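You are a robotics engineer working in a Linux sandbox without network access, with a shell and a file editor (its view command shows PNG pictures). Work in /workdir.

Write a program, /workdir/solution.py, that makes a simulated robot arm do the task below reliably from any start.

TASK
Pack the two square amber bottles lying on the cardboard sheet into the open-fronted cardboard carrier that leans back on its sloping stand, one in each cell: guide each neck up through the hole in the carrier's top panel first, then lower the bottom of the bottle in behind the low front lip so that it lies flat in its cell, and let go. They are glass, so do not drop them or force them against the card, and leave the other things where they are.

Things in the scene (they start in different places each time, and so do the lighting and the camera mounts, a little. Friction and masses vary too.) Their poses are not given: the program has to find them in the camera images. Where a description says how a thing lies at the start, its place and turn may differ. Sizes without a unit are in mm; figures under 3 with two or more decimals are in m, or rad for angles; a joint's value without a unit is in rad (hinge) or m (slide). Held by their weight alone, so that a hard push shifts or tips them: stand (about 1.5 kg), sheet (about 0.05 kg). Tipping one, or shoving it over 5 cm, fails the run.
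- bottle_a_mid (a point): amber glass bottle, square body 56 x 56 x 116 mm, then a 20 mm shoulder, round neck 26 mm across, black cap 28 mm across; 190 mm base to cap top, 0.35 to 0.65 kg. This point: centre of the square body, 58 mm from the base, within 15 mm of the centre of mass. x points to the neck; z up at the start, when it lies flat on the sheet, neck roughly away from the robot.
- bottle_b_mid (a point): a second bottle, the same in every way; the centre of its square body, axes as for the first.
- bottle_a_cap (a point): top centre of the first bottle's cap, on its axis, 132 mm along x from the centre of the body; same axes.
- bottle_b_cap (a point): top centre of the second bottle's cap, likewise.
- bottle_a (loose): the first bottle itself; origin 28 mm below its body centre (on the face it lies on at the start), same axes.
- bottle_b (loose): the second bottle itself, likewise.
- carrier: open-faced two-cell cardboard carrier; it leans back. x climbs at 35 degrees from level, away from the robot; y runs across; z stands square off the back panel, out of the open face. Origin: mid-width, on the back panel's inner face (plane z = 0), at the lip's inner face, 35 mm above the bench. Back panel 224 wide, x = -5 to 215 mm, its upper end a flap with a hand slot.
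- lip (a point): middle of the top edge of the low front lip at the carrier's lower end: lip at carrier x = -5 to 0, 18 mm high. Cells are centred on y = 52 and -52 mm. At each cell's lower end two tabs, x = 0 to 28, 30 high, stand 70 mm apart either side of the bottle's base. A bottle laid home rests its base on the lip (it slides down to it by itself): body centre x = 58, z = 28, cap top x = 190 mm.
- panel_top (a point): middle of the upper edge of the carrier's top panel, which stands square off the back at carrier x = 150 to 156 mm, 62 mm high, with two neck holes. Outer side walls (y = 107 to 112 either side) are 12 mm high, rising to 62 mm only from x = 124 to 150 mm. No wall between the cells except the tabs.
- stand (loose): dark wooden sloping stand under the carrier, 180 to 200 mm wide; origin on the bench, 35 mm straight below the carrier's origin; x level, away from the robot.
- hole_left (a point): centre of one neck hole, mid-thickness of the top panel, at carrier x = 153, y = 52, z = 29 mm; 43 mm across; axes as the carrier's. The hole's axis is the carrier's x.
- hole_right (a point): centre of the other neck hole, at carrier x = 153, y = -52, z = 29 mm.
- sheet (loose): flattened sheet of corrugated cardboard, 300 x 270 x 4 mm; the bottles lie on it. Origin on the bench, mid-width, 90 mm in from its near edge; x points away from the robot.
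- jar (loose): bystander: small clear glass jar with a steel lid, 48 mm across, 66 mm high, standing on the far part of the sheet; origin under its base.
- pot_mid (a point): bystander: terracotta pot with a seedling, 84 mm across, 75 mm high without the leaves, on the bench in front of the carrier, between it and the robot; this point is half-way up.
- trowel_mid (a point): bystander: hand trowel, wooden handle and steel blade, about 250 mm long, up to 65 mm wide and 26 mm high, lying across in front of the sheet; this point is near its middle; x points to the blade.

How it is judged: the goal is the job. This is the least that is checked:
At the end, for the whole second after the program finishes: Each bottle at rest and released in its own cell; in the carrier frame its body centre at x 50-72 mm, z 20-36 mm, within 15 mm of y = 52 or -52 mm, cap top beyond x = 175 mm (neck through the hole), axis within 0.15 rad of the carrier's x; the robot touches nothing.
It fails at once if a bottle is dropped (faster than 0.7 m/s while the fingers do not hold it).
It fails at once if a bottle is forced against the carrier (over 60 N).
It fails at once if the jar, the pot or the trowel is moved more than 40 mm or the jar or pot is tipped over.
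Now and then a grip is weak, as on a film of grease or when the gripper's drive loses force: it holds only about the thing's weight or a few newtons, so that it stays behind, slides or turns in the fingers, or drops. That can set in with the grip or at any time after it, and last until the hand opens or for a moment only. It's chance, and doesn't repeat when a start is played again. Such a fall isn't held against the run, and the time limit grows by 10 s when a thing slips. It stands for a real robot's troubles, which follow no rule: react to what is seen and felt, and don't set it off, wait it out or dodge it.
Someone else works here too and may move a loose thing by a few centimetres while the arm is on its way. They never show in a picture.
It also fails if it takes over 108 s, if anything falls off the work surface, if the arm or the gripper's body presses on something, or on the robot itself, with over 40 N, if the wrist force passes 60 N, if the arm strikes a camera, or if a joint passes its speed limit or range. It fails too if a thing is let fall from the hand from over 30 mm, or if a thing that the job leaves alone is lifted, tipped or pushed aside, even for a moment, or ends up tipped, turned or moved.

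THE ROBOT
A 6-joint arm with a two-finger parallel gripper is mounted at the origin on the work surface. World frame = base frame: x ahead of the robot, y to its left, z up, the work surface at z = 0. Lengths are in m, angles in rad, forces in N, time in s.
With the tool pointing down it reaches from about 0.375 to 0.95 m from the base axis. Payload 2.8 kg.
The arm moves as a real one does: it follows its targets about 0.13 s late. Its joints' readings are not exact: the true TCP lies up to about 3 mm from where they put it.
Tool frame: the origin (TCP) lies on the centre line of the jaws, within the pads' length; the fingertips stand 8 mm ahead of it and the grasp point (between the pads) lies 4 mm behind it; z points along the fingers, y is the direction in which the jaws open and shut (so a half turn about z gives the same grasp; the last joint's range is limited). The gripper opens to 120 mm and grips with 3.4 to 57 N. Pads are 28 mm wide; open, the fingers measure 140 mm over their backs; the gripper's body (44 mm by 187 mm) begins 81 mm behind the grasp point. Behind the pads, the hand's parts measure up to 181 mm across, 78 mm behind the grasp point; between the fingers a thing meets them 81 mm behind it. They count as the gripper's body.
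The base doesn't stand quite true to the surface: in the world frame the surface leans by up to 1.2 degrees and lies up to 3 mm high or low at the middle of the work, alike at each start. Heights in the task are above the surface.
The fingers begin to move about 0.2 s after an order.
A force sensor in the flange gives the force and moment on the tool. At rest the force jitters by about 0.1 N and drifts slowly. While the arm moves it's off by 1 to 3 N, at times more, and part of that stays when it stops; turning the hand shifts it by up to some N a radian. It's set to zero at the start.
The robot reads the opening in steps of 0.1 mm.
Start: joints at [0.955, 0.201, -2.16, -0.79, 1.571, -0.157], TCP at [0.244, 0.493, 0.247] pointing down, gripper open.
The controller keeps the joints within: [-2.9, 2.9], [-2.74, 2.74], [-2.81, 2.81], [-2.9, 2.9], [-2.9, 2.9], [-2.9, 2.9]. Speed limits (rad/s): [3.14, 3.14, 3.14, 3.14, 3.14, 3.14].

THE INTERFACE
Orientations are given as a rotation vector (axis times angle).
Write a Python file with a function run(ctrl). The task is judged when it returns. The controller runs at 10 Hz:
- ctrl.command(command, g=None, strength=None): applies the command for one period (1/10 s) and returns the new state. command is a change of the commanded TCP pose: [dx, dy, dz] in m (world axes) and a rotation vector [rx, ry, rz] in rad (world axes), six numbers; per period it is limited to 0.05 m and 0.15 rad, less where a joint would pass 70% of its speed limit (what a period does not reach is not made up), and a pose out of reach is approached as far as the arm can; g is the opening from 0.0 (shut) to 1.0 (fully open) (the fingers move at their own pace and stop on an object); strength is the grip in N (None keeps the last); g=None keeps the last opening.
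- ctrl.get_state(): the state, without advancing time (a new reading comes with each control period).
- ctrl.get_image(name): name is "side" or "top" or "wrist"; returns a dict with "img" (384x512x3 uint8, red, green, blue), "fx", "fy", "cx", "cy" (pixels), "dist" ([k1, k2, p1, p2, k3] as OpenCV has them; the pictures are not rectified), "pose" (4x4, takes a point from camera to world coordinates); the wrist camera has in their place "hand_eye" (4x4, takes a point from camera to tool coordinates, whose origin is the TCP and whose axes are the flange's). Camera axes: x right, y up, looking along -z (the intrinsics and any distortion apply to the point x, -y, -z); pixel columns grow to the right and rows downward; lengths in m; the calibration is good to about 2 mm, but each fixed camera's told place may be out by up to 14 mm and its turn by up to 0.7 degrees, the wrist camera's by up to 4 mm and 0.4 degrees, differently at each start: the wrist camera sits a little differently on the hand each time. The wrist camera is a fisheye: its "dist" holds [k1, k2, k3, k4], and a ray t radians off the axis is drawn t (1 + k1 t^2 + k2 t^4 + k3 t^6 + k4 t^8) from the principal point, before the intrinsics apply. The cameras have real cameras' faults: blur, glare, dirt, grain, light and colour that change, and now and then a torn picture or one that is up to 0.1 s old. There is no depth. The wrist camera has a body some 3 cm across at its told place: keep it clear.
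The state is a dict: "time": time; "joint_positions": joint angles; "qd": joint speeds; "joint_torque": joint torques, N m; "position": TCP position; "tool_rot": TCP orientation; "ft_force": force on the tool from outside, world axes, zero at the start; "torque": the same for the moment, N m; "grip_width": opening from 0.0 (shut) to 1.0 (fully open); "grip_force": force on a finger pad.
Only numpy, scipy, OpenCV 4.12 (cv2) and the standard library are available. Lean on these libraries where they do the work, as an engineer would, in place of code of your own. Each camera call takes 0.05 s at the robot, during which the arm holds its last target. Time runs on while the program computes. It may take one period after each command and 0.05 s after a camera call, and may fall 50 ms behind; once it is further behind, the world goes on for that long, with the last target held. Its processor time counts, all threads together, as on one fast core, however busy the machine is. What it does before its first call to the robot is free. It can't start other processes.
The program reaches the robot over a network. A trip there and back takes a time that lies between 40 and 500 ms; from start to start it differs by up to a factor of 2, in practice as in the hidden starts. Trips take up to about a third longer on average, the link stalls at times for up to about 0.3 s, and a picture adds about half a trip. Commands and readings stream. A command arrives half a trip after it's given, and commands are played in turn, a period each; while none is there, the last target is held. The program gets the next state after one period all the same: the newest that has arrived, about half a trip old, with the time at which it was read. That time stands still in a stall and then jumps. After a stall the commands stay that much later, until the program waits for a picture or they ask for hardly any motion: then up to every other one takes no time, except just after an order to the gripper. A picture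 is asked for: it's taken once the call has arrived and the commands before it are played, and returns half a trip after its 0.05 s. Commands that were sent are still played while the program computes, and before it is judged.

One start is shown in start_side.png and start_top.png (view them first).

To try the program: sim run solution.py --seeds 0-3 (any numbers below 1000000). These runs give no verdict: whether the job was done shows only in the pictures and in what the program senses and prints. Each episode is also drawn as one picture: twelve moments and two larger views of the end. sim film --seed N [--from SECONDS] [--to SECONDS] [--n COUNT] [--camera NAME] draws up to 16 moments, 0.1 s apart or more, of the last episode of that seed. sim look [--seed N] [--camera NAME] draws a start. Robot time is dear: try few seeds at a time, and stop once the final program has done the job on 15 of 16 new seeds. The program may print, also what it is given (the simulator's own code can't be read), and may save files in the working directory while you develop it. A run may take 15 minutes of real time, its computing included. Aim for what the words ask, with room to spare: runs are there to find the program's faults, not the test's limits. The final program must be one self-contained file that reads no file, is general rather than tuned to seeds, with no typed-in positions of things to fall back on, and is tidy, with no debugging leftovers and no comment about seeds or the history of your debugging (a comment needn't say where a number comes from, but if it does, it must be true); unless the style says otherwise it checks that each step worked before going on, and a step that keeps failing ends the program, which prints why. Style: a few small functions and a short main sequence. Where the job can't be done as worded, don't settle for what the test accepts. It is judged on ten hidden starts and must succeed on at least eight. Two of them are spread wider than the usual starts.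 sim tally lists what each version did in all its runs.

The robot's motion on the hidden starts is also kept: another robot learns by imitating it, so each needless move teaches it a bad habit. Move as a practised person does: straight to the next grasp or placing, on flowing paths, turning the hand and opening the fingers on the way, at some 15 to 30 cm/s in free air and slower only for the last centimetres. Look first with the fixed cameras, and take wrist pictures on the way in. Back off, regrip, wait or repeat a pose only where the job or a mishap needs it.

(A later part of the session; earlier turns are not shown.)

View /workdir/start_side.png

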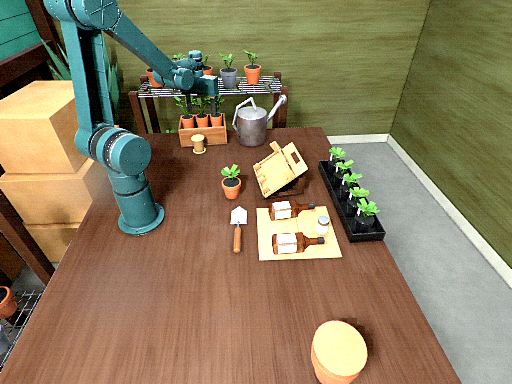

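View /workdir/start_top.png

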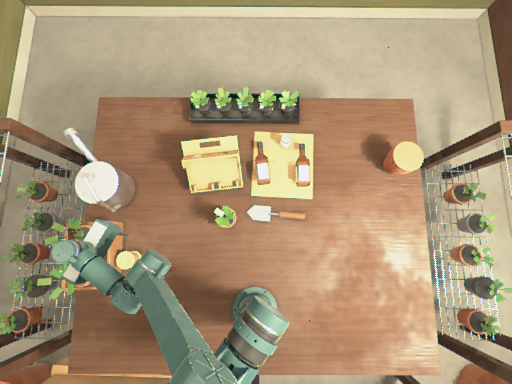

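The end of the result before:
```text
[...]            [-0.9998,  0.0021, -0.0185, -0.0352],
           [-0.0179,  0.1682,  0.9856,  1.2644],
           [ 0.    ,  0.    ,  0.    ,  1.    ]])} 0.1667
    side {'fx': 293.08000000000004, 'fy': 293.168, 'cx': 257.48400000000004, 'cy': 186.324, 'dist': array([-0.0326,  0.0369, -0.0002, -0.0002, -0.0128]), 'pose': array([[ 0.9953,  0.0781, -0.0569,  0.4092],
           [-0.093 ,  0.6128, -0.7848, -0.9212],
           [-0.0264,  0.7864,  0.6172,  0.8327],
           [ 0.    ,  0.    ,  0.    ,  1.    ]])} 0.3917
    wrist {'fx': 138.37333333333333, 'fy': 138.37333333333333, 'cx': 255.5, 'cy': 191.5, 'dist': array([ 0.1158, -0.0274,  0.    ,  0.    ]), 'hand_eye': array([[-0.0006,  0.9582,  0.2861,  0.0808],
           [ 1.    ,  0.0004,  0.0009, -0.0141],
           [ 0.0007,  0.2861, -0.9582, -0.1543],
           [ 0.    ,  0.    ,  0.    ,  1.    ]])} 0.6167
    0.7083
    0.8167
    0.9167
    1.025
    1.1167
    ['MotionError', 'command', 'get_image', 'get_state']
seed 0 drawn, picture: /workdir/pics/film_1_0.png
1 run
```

```bash
cd /workdir; cat > dev/probe1.py <<'E'
import numpy as np, pickle, cv2
from scipy.spatial.transform import Rotation as R
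def run(ctrl):
    np.set_printoptions(precision=4,suppress=True)
    out=[];log=[]
    def pic(n,tag):
        d=ctrl.get_image(n); d['state']=ctrl.command([0]*6); d['tag']=tag; out.append(d); return d
    top=pic('top','top'); pic('side','side'); pic('wrist','w0')
    def back(u,v,z):
        r=np.array([(u-top['cx'])/top['fx'],-(v-top['cy'])/top['fy'],-1]); r=top['pose'][:3,:3]@r; o=top['pose'][:3,3]
        return o+r*(z-o[2])/r[2]
    lip=back(214.4,181.9,.045); b=back(266.3,178.1,.06); print(lip,b, back(200,209,.08))
    s=ctrl.get_state(); cur=[s['position'].copy(),R.from_rotvec(s['tool_rot'])]
    def go(p,yaw,pitch,T,g=None):
        r=R.from_euler('z',yaw)*R.from_euler('y',-pitch)*R.from_euler('x',np.pi)
        dp=np.array(p)-cur[0]; dr=(r*cur[1].inv()).as_rotvec(); n=int(T*10)
        t=np.linspace(0,1,n+1); w=np.diff(10*t**3-15*t**4+6*t**5)
        for k in list(w)+[0]*6: log.append((ctrl.command(np.r_[dp*k,dr*k],g=g),np.r_[dp*k,dr*k]))
        cur[:]=[np.array(p),r]; s=log[-1][0]
        print(s['time'],s['position']-cur[0],(R.from_rotvec(s['tool_rot'])*r.inv()).as_rotvec(),s['joint_positions'],s['ft_force'],s['torque'])
    go(lip+[-.03,0,.2],-.17,.2,2.5); pic('wrist','c1')
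    go(lip+[-.03,0,.09],-.17,.44,1.2); pic('wrist','c2')
    go(lip+[-.03,0,.2],-.17,.2,1.0)
    go([b[0],b[1],.17],.2,0,1.5,g=.8); pic('wrist','b1')
    go([b[0],b[1],.09],.2,0,1.); pic('wrist','b2')
    pickle.dump((out,log),open('/workdir/dev/data/p1.pkl','wb'))
E
sim run dev/probe1.py --seeds 0; python3 -c "
import pickle,cv2
o,l=pickle.load(open('dev/data/p1.pkl','rb'))
ims=[cv2.resize(d['img'][:300,90:420,::-1],None,fx=3,fy=3,interpolation=cv2.INTER_CUBIC) for d in o[3:]]
cv2.imwrite('/tmp/z.png',cv2.vconcat([cv2.hconcat(ims[:2]),cv2.hconcat(ims[2:])]))"
```

View /tmp/z.png

```text
seed 0: ran (13.87 s)
  peaks (forces smoothed over 0.04 s; joint_speed as a share of its limit): {'wrist_N': 1.61, 'joint_speed': 0.54}
  printed:
    [0.5201 0.1693 0.045 ] [ 0.5339 -0.051   0.06  ] [0.4012 0.2188 0.08  ]
    4.025 [0.0027 0.0038 0.0064] [-0.005  -0.0149 -0.0004] [ 0.2085  0.1642 -2.3801 -1.1732  1.4894  0.3706] [ 5.2334 -5.7432  1.448 ] [-0.1451 -0.0233 -0.0922]
    6.15 [0.0034 0.0037 0.0068] [-0.0045 -0.0162 -0.0016] [ 0.2535  0.7557 -2.5001 -2.1053  1.3865  0.3853] [ 5.927  -5.6794  3.213 ] [-0.0794  0.1344 -0.1387]
    8.0917 [0.0019 0.0038 0.0054] [-0.006  -0.0134 -0.0006] [ 0.2091  0.1652 -2.3817 -1.1742  1.4886  0.3711] [ 6.0186 -5.4079  1.9957] [-0.1299 -0.0359 -0.1122]
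    10.1833 [0.0028 0.0041 0.0066] [ 0.0011 -0.0162  0.0004] [-0.2501  0.346  -2.2678 -1.0584  1.5759 -0.4505] [ 5.28   -3.3969  1.1336] [-0.1091 -0.158  -0.0493]
    12.1167 [0.003  0.0033 0.0068] [-0.     -0.0164 -0.0004] [-0.2509  0.5779 -2.2915 -1.3145  1.5748 -0.4505] [ 6.1126 -3.4485  0.4274] [-0.1058 -0.1834 -0.0617]
seed 0 drawn, picture: /workdir/pics/film_2_0.png
1 run
```

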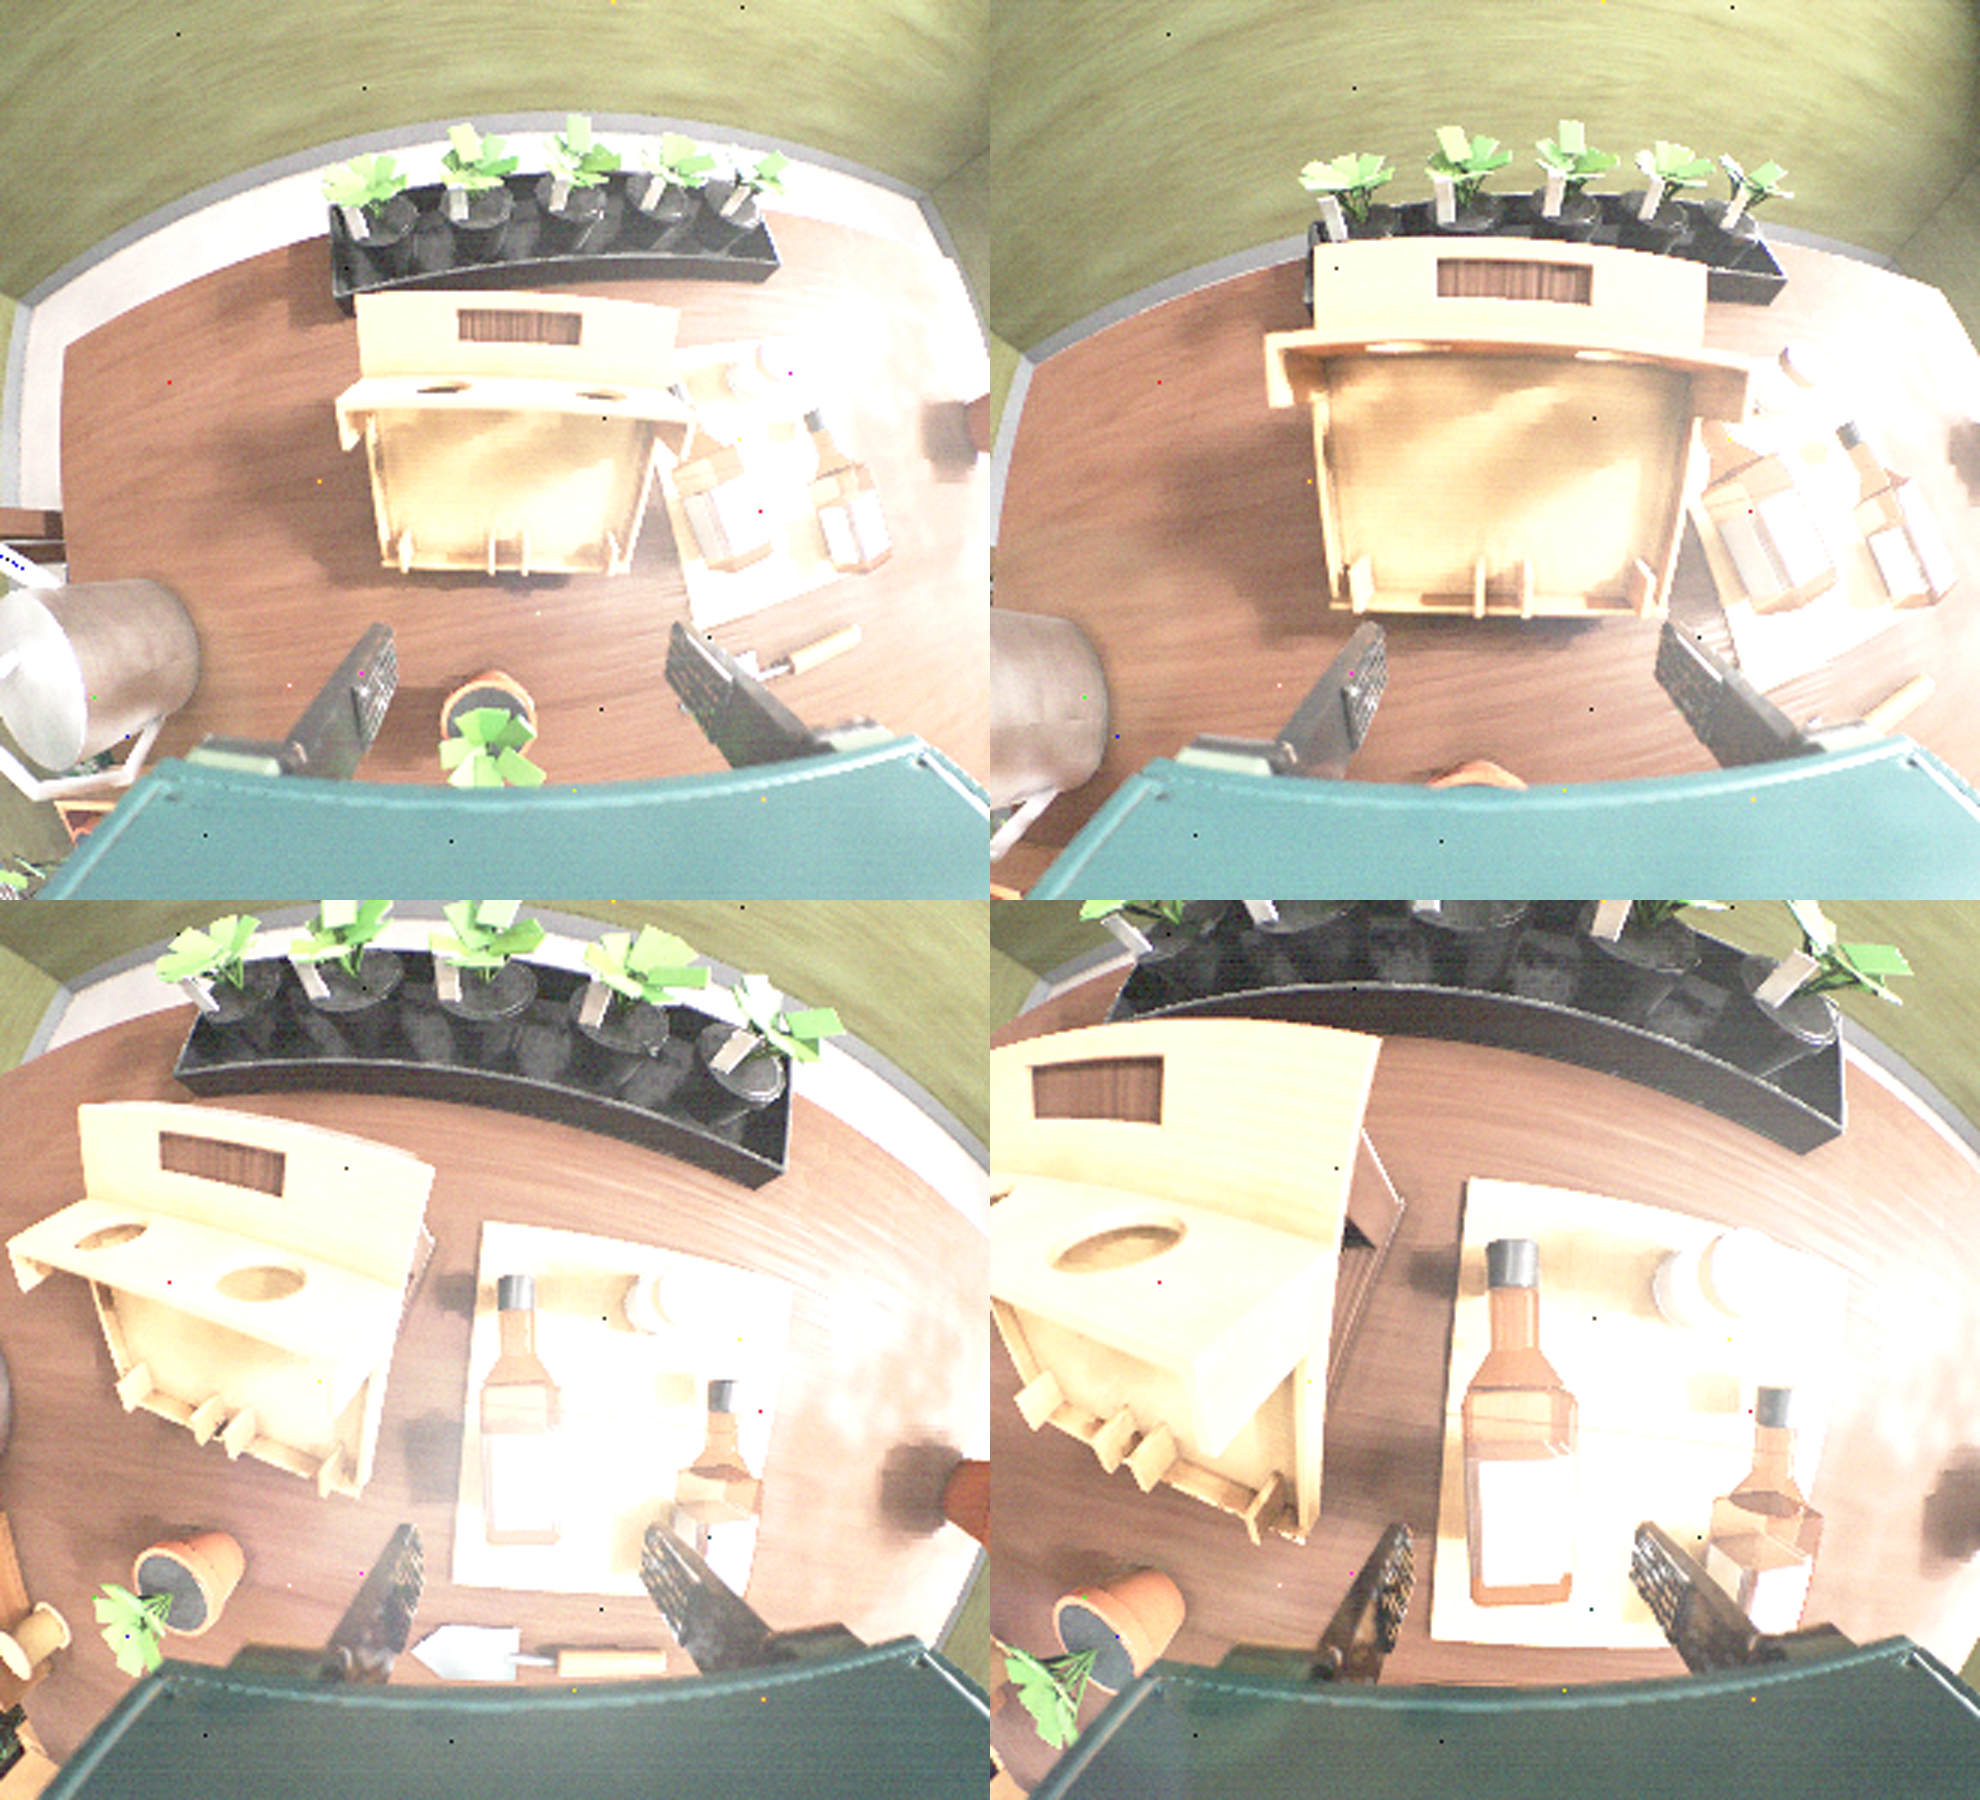

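```bash
cd /workdir; cat > dev/t1.py <<'E'
import pickle,cv2,numpy as np
np.set_printoptions(precision=4,suppress=True,linewidth=200)
o,l=pickle.load(open('dev/data/p1.pkl','rb'))
for d in o: print(d['tag'],d['state']['time'],d['state']['position'],d['state']['ft_force'])
c=o[2]['state']['position'].copy()
for s,k in l[:52]:
    c+=k[:3]; print(round(s['time'],3),c,s['position'],s['ft_force'],s['torque'])
for s,k in l[68:80]: print(s['time'],s['grip_width'])
E
python3 dev/t1.py
```

View /workdir/pics/film_2_0.png

```text
top 0.2667 [0.241  0.4896 0.2404] [-0.4266  0.0555  0.5726]
side 0.5917 [0.2409 0.4895 0.2402] [-0.4059  0.3606 -0.3071]
w0 0.925 [0.2408 0.4894 0.2401] [0.2243 0.2713 0.1413]
c1 4.35 [0.4929 0.1731 0.2514] [ 5.3881 -5.8296  1.4842]
c2 6.475 [0.493  0.1731 0.1415] [ 5.9482 -5.5354  3.6042]
b1 10.5167 [ 0.5366 -0.047   0.1764] [ 5.2142 -3.3916  1.1145]
b2 12.4583 [ 0.5367 -0.0476  0.0967] [ 5.4702 -3.2209  0.3799]
1.025 [0.241  0.4892 0.2401] [0.2408 0.4894 0.2401] [0.9254 0.4626 0.1302] [ 0.0215 -0.0296 -0.0047]
1.125 [0.242  0.4879 0.2401] [0.2408 0.4893 0.24  ] [0.2231 0.2201 0.0588] [ 0.0112 -0.0106  0.0005]
1.217 [0.2444 0.4848 0.2402] [0.2408 0.4894 0.2401] [0.5223 0.4479 0.2675] [ 0.0194 -0.0316  0.0018]
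1.325 [0.2488 0.4792 0.2402] [0.2408 0.4894 0.2401] [0.1795 0.2467 0.5534] [ 0.0172 -0.0108  0.009 ]
1.425 [0.2553 0.4708 0.2404] [0.2434 0.4891 0.242 ] [-0.1863  0.8523 -1.0683] [ 0.0442  0.0273 -0.0053]
1.525 [0.2641 0.4595 0.2405] [0.2485 0.4864 0.2454] [-0.6734  1.2323  1.3315] [0.0531 0.0021 0.0028]
1.625 [0.2752 0.4453 0.2408] [0.2542 0.4786 0.2456] [0.213  1.7942 0.9614] [ 0.0448  0.0124 -0.0117]
1.733 [0.2883 0.4284 0.241 ] [0.2632 0.4677 0.2465] [1.2687 1.5534 0.1261] [ 0.0479 -0.0008 -0.0127]
1.833 [0.3034 0.4091 0.2413] [0.2736 0.4546 0.247 ] [0.2385 1.2086 0.3727] [ 0.0337  0.0252 -0.0068]
1.917 [0.32   0.3878 0.2416] [0.2838 0.4416 0.2473] [2.1958 0.6813 0.8405] [ 0.0253 -0.0055 -0.0023]
2.025 [0.3377 0.365  0.242 ] [0.2991 0.4222 0.2477] [ 2.7413  0.8495 -0.5467] [ 0.0116 -0.0352 -0.0149]
2.133 [0.3562 0.3413 0.2424] [0.3162 0.4003 0.2482] [1.9014 0.4079 1.1196] [-0.0056 -0.0147 -0.0228]
2.225 [0.3748 0.3174 0.2427] [0.332  0.3802 0.2486] [ 1.7715 -1.0718  1.3468] [-0.0321 -0.0008 -0.0203]
2.325 [0.3933 0.2937 0.2431] [0.35   0.3571 0.249 ] [ 3.3615 -0.2282  1.2462] [-0.0621 -0.02   -0.0201]
2.425 [0.411  0.2709 0.2434] [0.3685 0.3334 0.2495] [ 3.7798 -1.5842  0.2664] [-0.0838 -0.0323 -0.0402]
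2.525 [0.4276 0.2496 0.2438] [0.387  0.3096 0.2499] [ 3.0302 -2.5095  1.3978] [-0.0729 -0.0516 -0.042 ]
2.633 [0.4426 0.2303 0.2441] [0.4067 0.2846 0.2521] [ 5.3504 -3.4097  1.1564] [-0.1267 -0.0588 -0.0669]
2.725 [0.4558 0.2134 0.2443] [0.4228 0.2648 0.2548] [ 5.7475 -2.9155  0.498 ] [-0.1304 -0.0686 -0.0633]
2.825 [0.4669 0.1992 0.2445] [0.4384 0.2443 0.2552] [ 5.0047 -3.7298  2.1806] [-0.139  -0.0428 -0.089 ]
2.925 [0.4757 0.1878 0.2447] [0.4515 0.2257 0.2546] [ 6.9005 -4.8744  1.1899] [-0.1487 -0.0411 -0.091 ]
3.025 [0.4822 0.1795 0.2448] [0.4616 0.2095 0.2529] [ 5.9262 -6.3248  2.9152] [-0.1705 -0.0584 -0.0991]
3.125 [0.4866 0.1739 0.2449] [0.4705 0.1965 0.2519] [ 5.437  -5.9572  0.7338] [-0.1941 -0.0018 -0.1235]
3.225 [0.489  0.1708 0.245 ] [0.4798 0.1871 0.2523] [ 5.7571 -6.7352  3.0647] [-0.1605 -0.0631 -0.1061]
3.325 [0.49   0.1695 0.245 ] [0.4858 0.1804 0.2518] [ 6.3472 -6.5729  1.5333] [-0.1677 -0.037  -0.1098]
3.433 [0.4901 0.1693 0.245 ] [0.4898 0.176  0.2515] [ 5.2405 -5.9906  1.72  ] [-0.1707 -0.0272 -0.1038]
3.525 [0.4901 0.1693 0.245 ] [0.4916 0.1741 0.2514] [ 5.6731 -5.2723  1.5929] [-0.1343 -0.0229 -0.0951]
3.625 [0.4901 0.1693 0.245 ] [0.4924 0.1734 0.2514] [ 5.3092 -6.0949  1.0806] [-0.1649 -0.0024 -0.1044]
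3.725 [0.4901 0.1693 0.245 ] [0.4926 0.1733 0.2514] [ 5.104  -5.9436  1.2213] [-0.1568 -0.0003 -0.102 ]
3.825 [0.4901 0.1693 0.245 ] [0.4927 0.1732 0.2514] [ 5.2529 -6.0263  1.2888] [-0.152  -0.0091 -0.1158]
3.925 [0.4901 0.1693 0.245 ] [0.4928 0.1732 0.2514] [ 5.2342 -5.9132  1.2819] [-0.1556  0.0019 -0.1048]
4.025 [0.4901 0.1693 0.245 ] [0.4928 0.1731 0.2514] [ 5.2334 -5.7432  1.448 ] [-0.1451 -0.0233 -0.0922]
4.458 [0.4901 0.1693 0.2444] [0.4929 0.1731 0.2514] [ 5.3717 -5.7382  1.4388] [-0.1506 -0.014  -0.1013]
4.542 [0.4901 0.1693 0.2411] [0.4929 0.1731 0.2514] [ 5.2668 -5.6828  1.4525] [-0.1536 -0.0154 -0.1046]
4.65 [0.4901 0.1693 0.2336] [0.4936 0.1731 0.2517] [ 5.1593 -6.0765  1.2552] [-0.1634  0.0146 -0.1094]
4.75 [0.4901 0.1693 0.2219] [0.4967 0.1732 0.2522] [ 5.6948 -6.9123  2.4312] [-0.169  -0.0343 -0.1194]
4.858 [0.4901 0.1693 0.2069] [0.4981 0.1722 0.2467] [ 5.809  -6.9614  2.1309] [-0.1682  0.0107 -0.1215]
4.95 [0.4901 0.1693 0.19  ] [0.4989 0.1709 0.2374] [ 6.2768 -6.5153  2.5641] [-0.1941  0.0011 -0.1321]
5.058 [0.4901 0.1693 0.1731] [0.4994 0.1707 0.2225] [ 6.0877 -7.322   2.3576] [-0.1744  0.0112 -0.1308]
5.15 [0.4901 0.1693 0.1581] [0.4997 0.1708 0.2073] [ 3.324  -6.8854  2.523 ] [-0.1489  0.0691 -0.1382]
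5.25 [0.4901 0.1693 0.1464] [0.4997 0.1708 0.1898] [ 5.2052 -8.5874  3.5732] [-0.1536  0.0961 -0.1466]
5.35 [0.4901 0.1693 0.1389] [0.4995 0.1708 0.1732] [ 5.7967 -6.1377  4.6279] [-0.1181  0.0896 -0.1384]
5.45 [0.4901 0.1693 0.1356] [0.4991 0.1708 0.1593] [ 5.0522 -5.8315  3.8859] [-0.0705  0.114  -0.1367]
5.55 [0.4901 0.1693 0.135 ] [0.4986 0.1708 0.1494] [ 5.6401 -5.0676  4.693 ] [-0.0579  0.1175 -0.1032]
5.65 [0.4901 0.1693 0.135 ] [0.4979 0.1707 0.1437] [ 4.941  -6.0236  3.9403] [-0.0965  0.1507 -0.1488]
5.75 [0.4901 0.1693 0.135 ] [0.4976 0.1712 0.1423] [ 6.2397 -6.2692  4.065 ] [-0.0765  0.1008 -0.1328]
5.858 [0.4901 0.1693 0.135 ] [0.496  0.172  0.1425] [ 5.9529 -5.7371  3.6788] [-0.0755  0.1189 -0.1381]
5.958 [0.4901 0.1693 0.135 ] [0.4947 0.1725 0.1421] [ 5.9135 -6.5634  3.4976] [-0.1253  0.138  -0.1656]
6.05 [0.4901 0.1693 0.135 ] [0.494  0.1728 0.1419] [ 5.4881 -5.9618  3.6151] [-0.0937  0.1463 -0.1355]
6.15 [0.4901 0.1693 0.135 ] [0.4935 0.173  0.1418] [ 5.927  -5.6794  3.213 ] [-0.0794  0.1344 -0.1387]
6.583 [0.4901 0.1693 0.1359] [0.493  0.1731 0.1415] [ 6.0845 -5.789   3.5186] [-0.0749  0.1296 -0.1421]
6.683 [0.4901 0.1693 0.1414] [0.4929 0.1731 0.1415] [ 6.1756 -5.8407  3.3655] [-0.0938  0.1393 -0.1374]
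6.775 [0.4901 0.1693 0.1529] [0.4928 0.173  0.1414] [ 5.78   -5.8338  3.3449] [-0.0762  0.1311 -0.1371]
8.4833 0.9031062624916721
8.5833 0.8130829447035309
8.6833 0.8015906062624917
8.7833 0.800632911392405
8.8833 0.7996752165223184
8.975 0.7996752165223184
9.075 0.7996752165223184
9.1917 0.7996752165223184
9.2917 0.7996752165223184
9.3833 0.7996752165223184
9.45 0.7996752165223184
9.5833 0.7996752165223184
```

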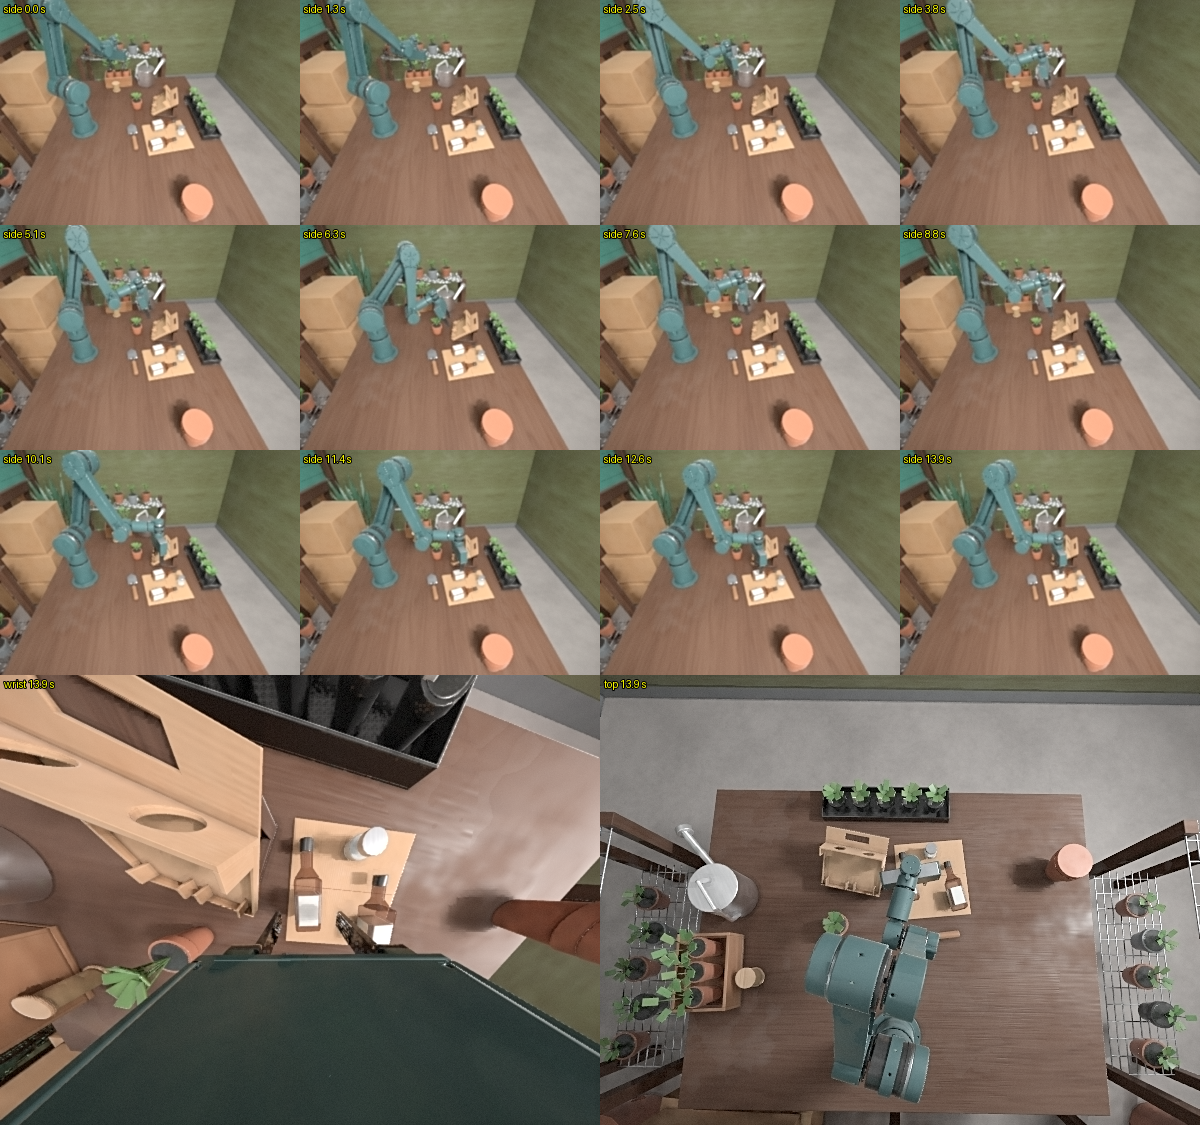

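```bash
cd /workdir; cat > dev/kin.py <<'E'
import pickle,cv2,numpy as np
from scipy.spatial.transform import Rotation as R
from scipy.optimize import least_squares
np.set_printoptions(precision=4,suppress=True,linewidth=200)
def chain(q,L):
    d1,a2,a3,d4,d5,d6=L
    Rz=R.from_euler('z',q[0]); p1=np.array([0,0,d1])
    a=q[1]; p2=p1+Rz.apply([a2*np.sin(a),0,a2*np.cos(a)])
    a-=q[2]; p3=p2+Rz.apply([a3*np.sin(a),d4,a3*np.cos(a)])
    a+=q[3]; r=Rz*R.from_euler('y',a); p4=p3+r.apply([0,0,d5])
    r=r*R.from_euler('z',S5*(q[4]-np.pi/2))*R.from_euler('y',np.pi/2)*R.from_euler('z',np.pi+q[5])
    return p1,p2,p3,p4,p4+r.apply([0,0,d6]),r
S5=1
if __name__=='__main__':
  o,l=pickle.load(open('dev/data/p1.pkl','rb'))
  for S5 in (1,-1):
    f=lambda L:np.concatenate([chain(s['joint_positions'],L)[4]-s['position'] for s,_ in l])
    r=least_squares(f,[.3,.5,.5,0,.1,.3]); print(S5,r.x,np.abs(r.fun).max())
    print([ (chain(s['joint_positions'],r.x)[5].inv()*R.from_rotvec(s['tool_rot'])).as_rotvec() for s,_ in l[::30]])
E
python3 dev/kin.py
```

```text
1 [0.3299 0.4193 0.369  0.0862 0.2    0.2321] 1.6365325761213967e-10
[array([-0., -0., -0.]), array([-0., -0.,  0.]), array([-0., -0.,  0.]), array([ 0., -0.,  0.])]
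-1 [0.1701 0.421  0.3298 0.0648 0.2356 0.1103] 0.03756338705299428
[array([ 0.0001,  0.    , -0.    ]), array([-0.1518,  0.059 ,  0.    ]), array([-0.1614,  0.0634,  0.    ]), array([0.0081, 0.0039, 0.    ])]
```

```bash
cd /workdir; cat > dev/t2.py <<'E'
import sys; sys.path.insert(0,'dev')
from kin import *
L=[0.3299,0.4193,0.369,0.0862,0.2,0.2321]
o,l=pickle.load(open('dev/data/p1.pkl','rb'))
q=np.array([0.955, 0.201, -2.16, -0.79, 1.571, -0.157]); c=chain(q,L); p,r=c[4],c[5]
print(p,r.as_rotvec())
rows=[]
for s,k in l:
    p=p+k[:3]; r=R.from_rotvec(k[3:])*r
    q=least_squares(lambda q:np.r_[chain(q,L)[4]-p,(chain(q,L)[5]*r.inv()).as_rotvec()],q).x
    rows.append(np.r_[s['time'],q,s['joint_positions']])
a=np.array(rows)
t=a[:,0]
for i in range(4,len(a)):
    ref=a[i-3,1:7]*.6+a[i-2,1:7]*.4
    print(round(t[i],2),((a[i-2,1:7]-a[i-3,1:7])*10).round(2),((a[i,7:]-ref)*1000).round(1))
E
python3 dev/t2.py
```

```text
[0.2434 0.4933 0.2464] [-2.6683 -1.6581  0.0004]
1.42 [-0.07 -0.04 -0.06 -0.05 -0.01  0.06] [ 1.1  5.1 -1.8  4.3  0.9 -0.1]
1.52 [-0.12 -0.06 -0.11 -0.08 -0.02  0.1 ] [-0.2  2.1  0.1  0.6  1.   1. ]
1.62 [-0.18 -0.09 -0.16 -0.12 -0.03  0.15] [-1.8  0.3 -2.  -0.1  0.4  1.8]
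1.73 [-0.25 -0.12 -0.2  -0.16 -0.04  0.21] [-5.4 -2.1 -4.5 -2.8 -0.4  4.3]
1.83 [-0.31 -0.14 -0.24 -0.19 -0.05  0.25] [-7.2 -3.  -5.3 -3.8 -0.8  5.1]
1.92 [-0.38 -0.15 -0.27 -0.23 -0.06  0.29] [-2.3 -0.9 -1.2 -0.5 -0.1  0.8]
2.02 [-0.45 -0.15 -0.28 -0.25 -0.06  0.32] [-5.9 -2.2 -3.1 -2.4 -0.5  3.2]
2.13 [-0.5  -0.14 -0.27 -0.27 -0.06  0.34] [-10.5  -3.2  -5.   -4.7  -1.    6. ]
2.22 [-0.55 -0.11 -0.25 -0.29 -0.06  0.36] [-6.5 -1.9 -2.3 -2.4 -0.4  3.1]
2.33 [-0.58 -0.07 -0.22 -0.3  -0.06  0.36] [-6.6 -1.7 -1.7 -2.2 -0.4  3. ]
2.42 [-0.59 -0.03 -0.17 -0.29 -0.06  0.36] [-6.4 -1.4 -1.1 -2.  -0.3  2.9]
2.52 [-0.58  0.01 -0.12 -0.29 -0.05  0.36] [-6.2 -1.1 -0.6 -1.7 -0.3  2.7]
2.63 [-0.55  0.05 -0.07 -0.27 -0.05  0.35] [-10.3  -4.3  -0.8  -3.4  -0.6   5.4]
2.72 [-0.51  0.09 -0.02 -0.24 -0.04  0.34] [-5.1 -8.7  0.6 -1.4 -0.1  2.3]
2.82 [-0.45  0.11  0.01 -0.21 -0.04  0.31] [-4.6 -9.2  0.5 -0.5 -0.1  1.9]
2.92 [-0.39  0.11  0.04 -0.18 -0.03  0.28] [-4.1 -9.3 -1.6 -0.3 -0.1  1.5]
3.02 [-0.32  0.11  0.05 -0.14 -0.03  0.25] [-3.6 -9.3 -5.8  0.1 -0.1  1. ]
3.12 [-0.25  0.09  0.05 -0.11 -0.02  0.2 ] [-2.8 -8.6 -7.5  0.6 -0.   0.6]
3.22 [-0.18  0.07  0.05 -0.07 -0.02  0.15] [-2.1 -5.7 -4.  -0.  -0.   0.1]
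3.32 [-0.12  0.05  0.03 -0.05 -0.01  0.1 ] [-1.2 -3.1 -2.3  0.3 -0.  -0.3]
3.43 [-0.07  0.03  0.02 -0.03 -0.01  0.06] [-1.1 -1.3 -1.1  0.1 -0.1 -0.2]
3.52 [-0.03  0.01  0.01 -0.01 -0.    0.02] [-0.1 -0.9 -0.8  0.3  0.  -0.8]
3.62 [-0.  0.  0. -0. -0.  0.] [ 0.1 -0.5 -0.5  0.2  0.  -0.7]
3.72 [0. 0. 0. 0. 0. 0.] [ 0.  -0.3 -0.2  0.1 -0.  -0.5]
3.82 [0. 0. 0. 0. 0. 0.] [-0.1 -0.1 -0.   0.  -0.1 -0.4]
3.92 [0. 0. 0. 0. 0. 0.] [-0.2 -0.   0.1  0.  -0.1 -0.4]
4.03 [0. 0. 0. 0. 0. 0.] [-0.3  0.   0.1  0.  -0.2 -0.4]
4.46 [0. 0. 0. 0. 0. 0.] [-0.4  0.1  0.2  0.  -0.2 -0.4]
4.54 [0. 0. 0. 0. 0. 0.] [-0.4  0.1  0.2  0.  -0.2 -0.4]
4.65 [ 0.    0.02 -0.01 -0.05 -0.    0.  ] [-0.5  0.9  0.7 -2.8 -0.5 -0.4]
4.75 [ 0.01  0.12 -0.08 -0.27 -0.03  0.01] [ -1.1   3.4   4.4 -10.2  -1.3  -0.1]
4.86 [ 0.03  0.29 -0.17 -0.61 -0.07  0.02] [ -3.    9.3   2.7 -23.7  -2.7   0.2]
4.95 [ 0.05  0.5  -0.24 -0.98 -0.1   0.02] [ -5.6  10.3   3.5 -24.2  -3.1   0.1]
5.06 [ 0.06  0.72 -0.27 -1.29 -0.14  0.03] [ -5.6  19.8   2.1 -38.4  -4.4   0.3]
5.15 [ 0.07  0.9  -0.24 -1.47 -0.16  0.03] [ -6.3  16.3   6.  -27.7  -3.2  -0. ]
5.25 [ 0.07  0.98 -0.16 -1.47 -0.16  0.02] [ -6.5  16.8   8.4 -23.9  -2.7  -0.2]
5.35 [ 0.06  0.92 -0.07 -1.29 -0.15  0.01] [ -6.8  15.1  10.4 -17.1  -1.9  -0.3]
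5.45 [ 0.05  0.74 -0.01 -0.98 -0.11  0.01] [-7.1 11.6 11.5 -9.2 -0.9 -0.4]
5.55 [ 0.03  0.48  0.02 -0.61 -0.07  0.  ] [-7.4  7.3 11.5 -2.2  0.1 -0.5]
5.65 [ 0.01  0.21  0.01 -0.27 -0.03  0.  ] [-7.7  3.7 10.1  2.5  0.7 -0.5]
5.75 [ 0.    0.04  0.   -0.04 -0.01  0.  ] [-6.6  1.   9.2  3.5  0.7 -0.5]
5.86 [0. 0. 0. 0. 0. 0.] [-4.2 -0.2  5.7  1.1  0.3 -0.5]
5.96 [0. 0. 0. 0. 0. 0.] [-2.5 -0.2  3.4  0.4  0.1 -0.5]
6.05 [0. 0. 0. 0. 0. 0.] [-1.5 -0.2  2.2  0.1  0.  -0.5]
6.15 [0. 0. 0. 0. 0. 0.] [-0.9 -0.2  1.4  0.1 -0.  -0.5]
6.58 [0. 0. 0. 0. 0. 0.] [-0.5 -0.3  0.3  0.1 -0.1 -0.5]
6.68 [0. 0. 0. 0. 0. 0.] [-0.5 -0.3  0.2  0.1 -0.1 -0.5]
6.78 [-0.   -0.06 -0.    0.07  0.01 -0.  ] [-0.3  2.1  0.2 -2.8 -0.4 -0.5]
6.88 [-0.02 -0.35 -0.02  0.43  0.05 -0.  ] [ 0.8  3.4 -0.4  1.1 -3.1 -0.3]
6.98 [-0.05 -0.74 -0.01  0.95  0.11 -0.01] [ 4.1 -3.2 -0.4 12.  -1.9  0.1]
7.08 [-0.07 -1.05  0.06  1.45  0.16 -0.01] [ 5.1 -4.9 -2.4 15.3 -1.9  1.1]
7.18 [-0.08 -1.17  0.18  1.75  0.19 -0.02] [ 6.3  5.5 -8.4  0.5 -3.7  2.9]
7.28 [-0.08 -1.06  0.29  1.74  0.19 -0.03] [ 6.  -1.7 -6.8  7.5 -3.2  3. ]
7.38 [-0.07 -0.78  0.32  1.44  0.15 -0.03] [ 6.5  0.9 -8.1 -1.2 -4.3  3.1]
7.49 [-0.05 -0.47  0.25  0.96  0.1  -0.02] [ 6.4 -1.2 -8.3 -1.5 -4.4  3.2]
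7.59 [-0.02 -0.2   0.13  0.44  0.05 -0.01] [  6.8   2.  -11.2 -10.   -5.3   3.4]
7.68 [-0.   -0.03  0.02  0.08  0.01 -0.  ] [  6.8   4.  -12.9 -12.8  -4.9   3. ]
7.78 [0. 0. 0. 0. 0. 0.] [ 4.7  3.3 -8.8 -6.3 -3.2  1.8]
7.88 [0. 0. 0. 0. 0. 0.] [ 2.6  2.4 -5.  -3.  -2.   1. ]
7.98 [0. 0. 0. 0. 0. 0.] [ 1.2  1.7 -2.9 -1.6 -1.3  0.5]
8.09 [0. 0. 0. 0. 0. 0.] [ 0.3  1.  -1.6 -0.9 -0.9  0.1]
8.18 [0. 0. 0. 0. 0. 0.] [-0.1  0.6 -0.9 -0.6 -0.7 -0. ]
8.28 [0. 0. 0. 0. 0. 0.] [-0.4  0.4 -0.5 -0.4 -0.4 -0.3]
8.38 [-0.01  0.   -0.   -0.    0.01 -0.02] [-0.8  0.2 -0.2 -0.3  0.  -1.4]
8.48 [-0.09  0.01 -0.01 -0.01  0.04 -0.14] [-2.1 -0.5  0.4  0.1  0.9 -4.4]
8.58 [-0.2   0.04 -0.03 -0.01  0.08 -0.34] [-3.8 -2.8  2.2  0.8  1.6 -7.8]
8.68 [-0.33  0.07 -0.03 -0.    0.12 -0.56] [ -5.   -6.5   5.2   1.2   2.  -10.2]
8.78 [-0.45  0.11 -0.01  0.02  0.15 -0.76] [ -5.7  -6.6   7.1   0.8   1.8 -11.7]
8.88 [-0.54  0.15  0.03  0.06  0.16 -0.93] [ -6.   -6.3   6.9   0.6   1.2 -12. ]
8.98 [-0.59  0.19  0.09  0.12  0.14 -1.02] [-1.  -7.5  2.1  0.5 -0.9 -3.1]
9.07 [-0.58  0.23  0.15  0.16  0.11 -1.03] [-0.4 -7.2  0.4  0.7 -1.5 -1.3]
9.19 [-0.53  0.25  0.2   0.19  0.06 -0.97] [ -8.8  -3.2   3.8   3.2  -0.9 -15.3]
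9.29 [-0.45  0.24  0.22  0.19  0.02 -0.85] [ -7.3  -3.2   3.8   2.7  -1.5 -11.8]
9.38 [-0.35  0.21  0.21  0.17 -0.   -0.68] [-2.7 -5.5  1.6  0.5 -1.6 -2.4]
9.45 [-0.24  0.16  0.16  0.13 -0.01 -0.48] [  6.9 -11.6  -4.8  -4.7  -0.9  17. ]
9.58 [-0.14  0.1   0.11  0.08 -0.01 -0.29] [-1.4 -6.2  0.2 -0.8  0.5  1.3]
9.68 [-0.06  0.04  0.05  0.04 -0.01 -0.12] [-0.7 -5.7 -0.2 -1.2  1.6  2. ]
9.78 [-0.01  0.01  0.01  0.01 -0.   -0.02] [ 0.  -4.1 -0.6 -0.9  2.1  1.9]
9.88 [0. 0. 0. 0. 0. 0.] [ 0.1 -2.2 -0.2 -0.4  2.2  0.3]
9.98 [0. 0. 0. 0. 0. 0.] [ 0.1 -1.2  0.  -0.3  1.2 -0.3]
10.09 [0. 0. 0. 0. 0. 0.] [ 0.1 -0.5  0.2 -0.2  0.7 -0.4]
10.18 [0. 0. 0. 0. 0. 0.] [ 0.1 -0.2  0.2 -0.2  0.5 -0.4]
10.62 [0. 0. 0. 0. 0. 0.] [-0.6  0.2  0.4 -0.1 -0.1 -0.4]
10.72 [0. 0. 0. 0. 0. 0.] [-0.7  0.3  0.4 -0.2 -0.  -0.4]
10.82 [-0.    0.02 -0.   -0.02 -0.   -0.  ] [-0.7  0.8  0.6  0.7 -0.  -0.4]
10.92 [-0.    0.11 -0.02 -0.13  0.    0.  ] [-0.7  3.   1.5  3.3 -0.  -0.4]
11.02 [-0.    0.23 -0.05 -0.28  0.    0.  ] [-0.8  5.5  5.5 -3.7 -0.1 -0.4]
11.12 [ 0.    0.35 -0.06 -0.41 -0.   -0.  ] [-0.8  7.7  5.9 -5.9 -0.1 -0.4]
11.22 [-0.    0.42 -0.05 -0.47  0.    0.  ] [-0.8  8.3  6.1 -4.2 -0.  -0.4]
11.32 [-0.    0.43 -0.04 -0.47  0.    0.  ] [-0.7  5.6  7.  -0.8  0.  -0.4]
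11.42 [ 0.    0.37 -0.02 -0.39 -0.    0.  ] [-0.7  4.4  7.3  2.3  0.1 -0.4]
11.52 [-0.    0.26 -0.   -0.26  0.   -0.  ] [-0.7  3.3  7.3  4.4  0.1 -0.4]
11.62 [ 0.    0.12  0.   -0.12 -0.   -0.  ] [-0.7  1.6  5.3  4.2  0.1 -0.4]
11.72 [ 0.    0.02  0.   -0.02  0.    0.  ] [-0.8  0.1  3.3  3.2  0.  -0.4]
11.82 [0. 0. 0. 0. 0. 0.] [-0.8 -0.4  2.3  1.3 -0.  -0.4]
11.91 [0. 0. 0. 0. 0. 0.] [-0.7 -0.4  1.6  0.6 -0.  -0.4]
12.02 [0. 0. 0. 0. 0. 0.] [-0.7 -0.4  1.   0.3  0.  -0.4]
12.12 [0. 0. 0. 0. 0. 0.] [-0.7 -0.4  0.8  0.2 -0.6 -0.4]
```

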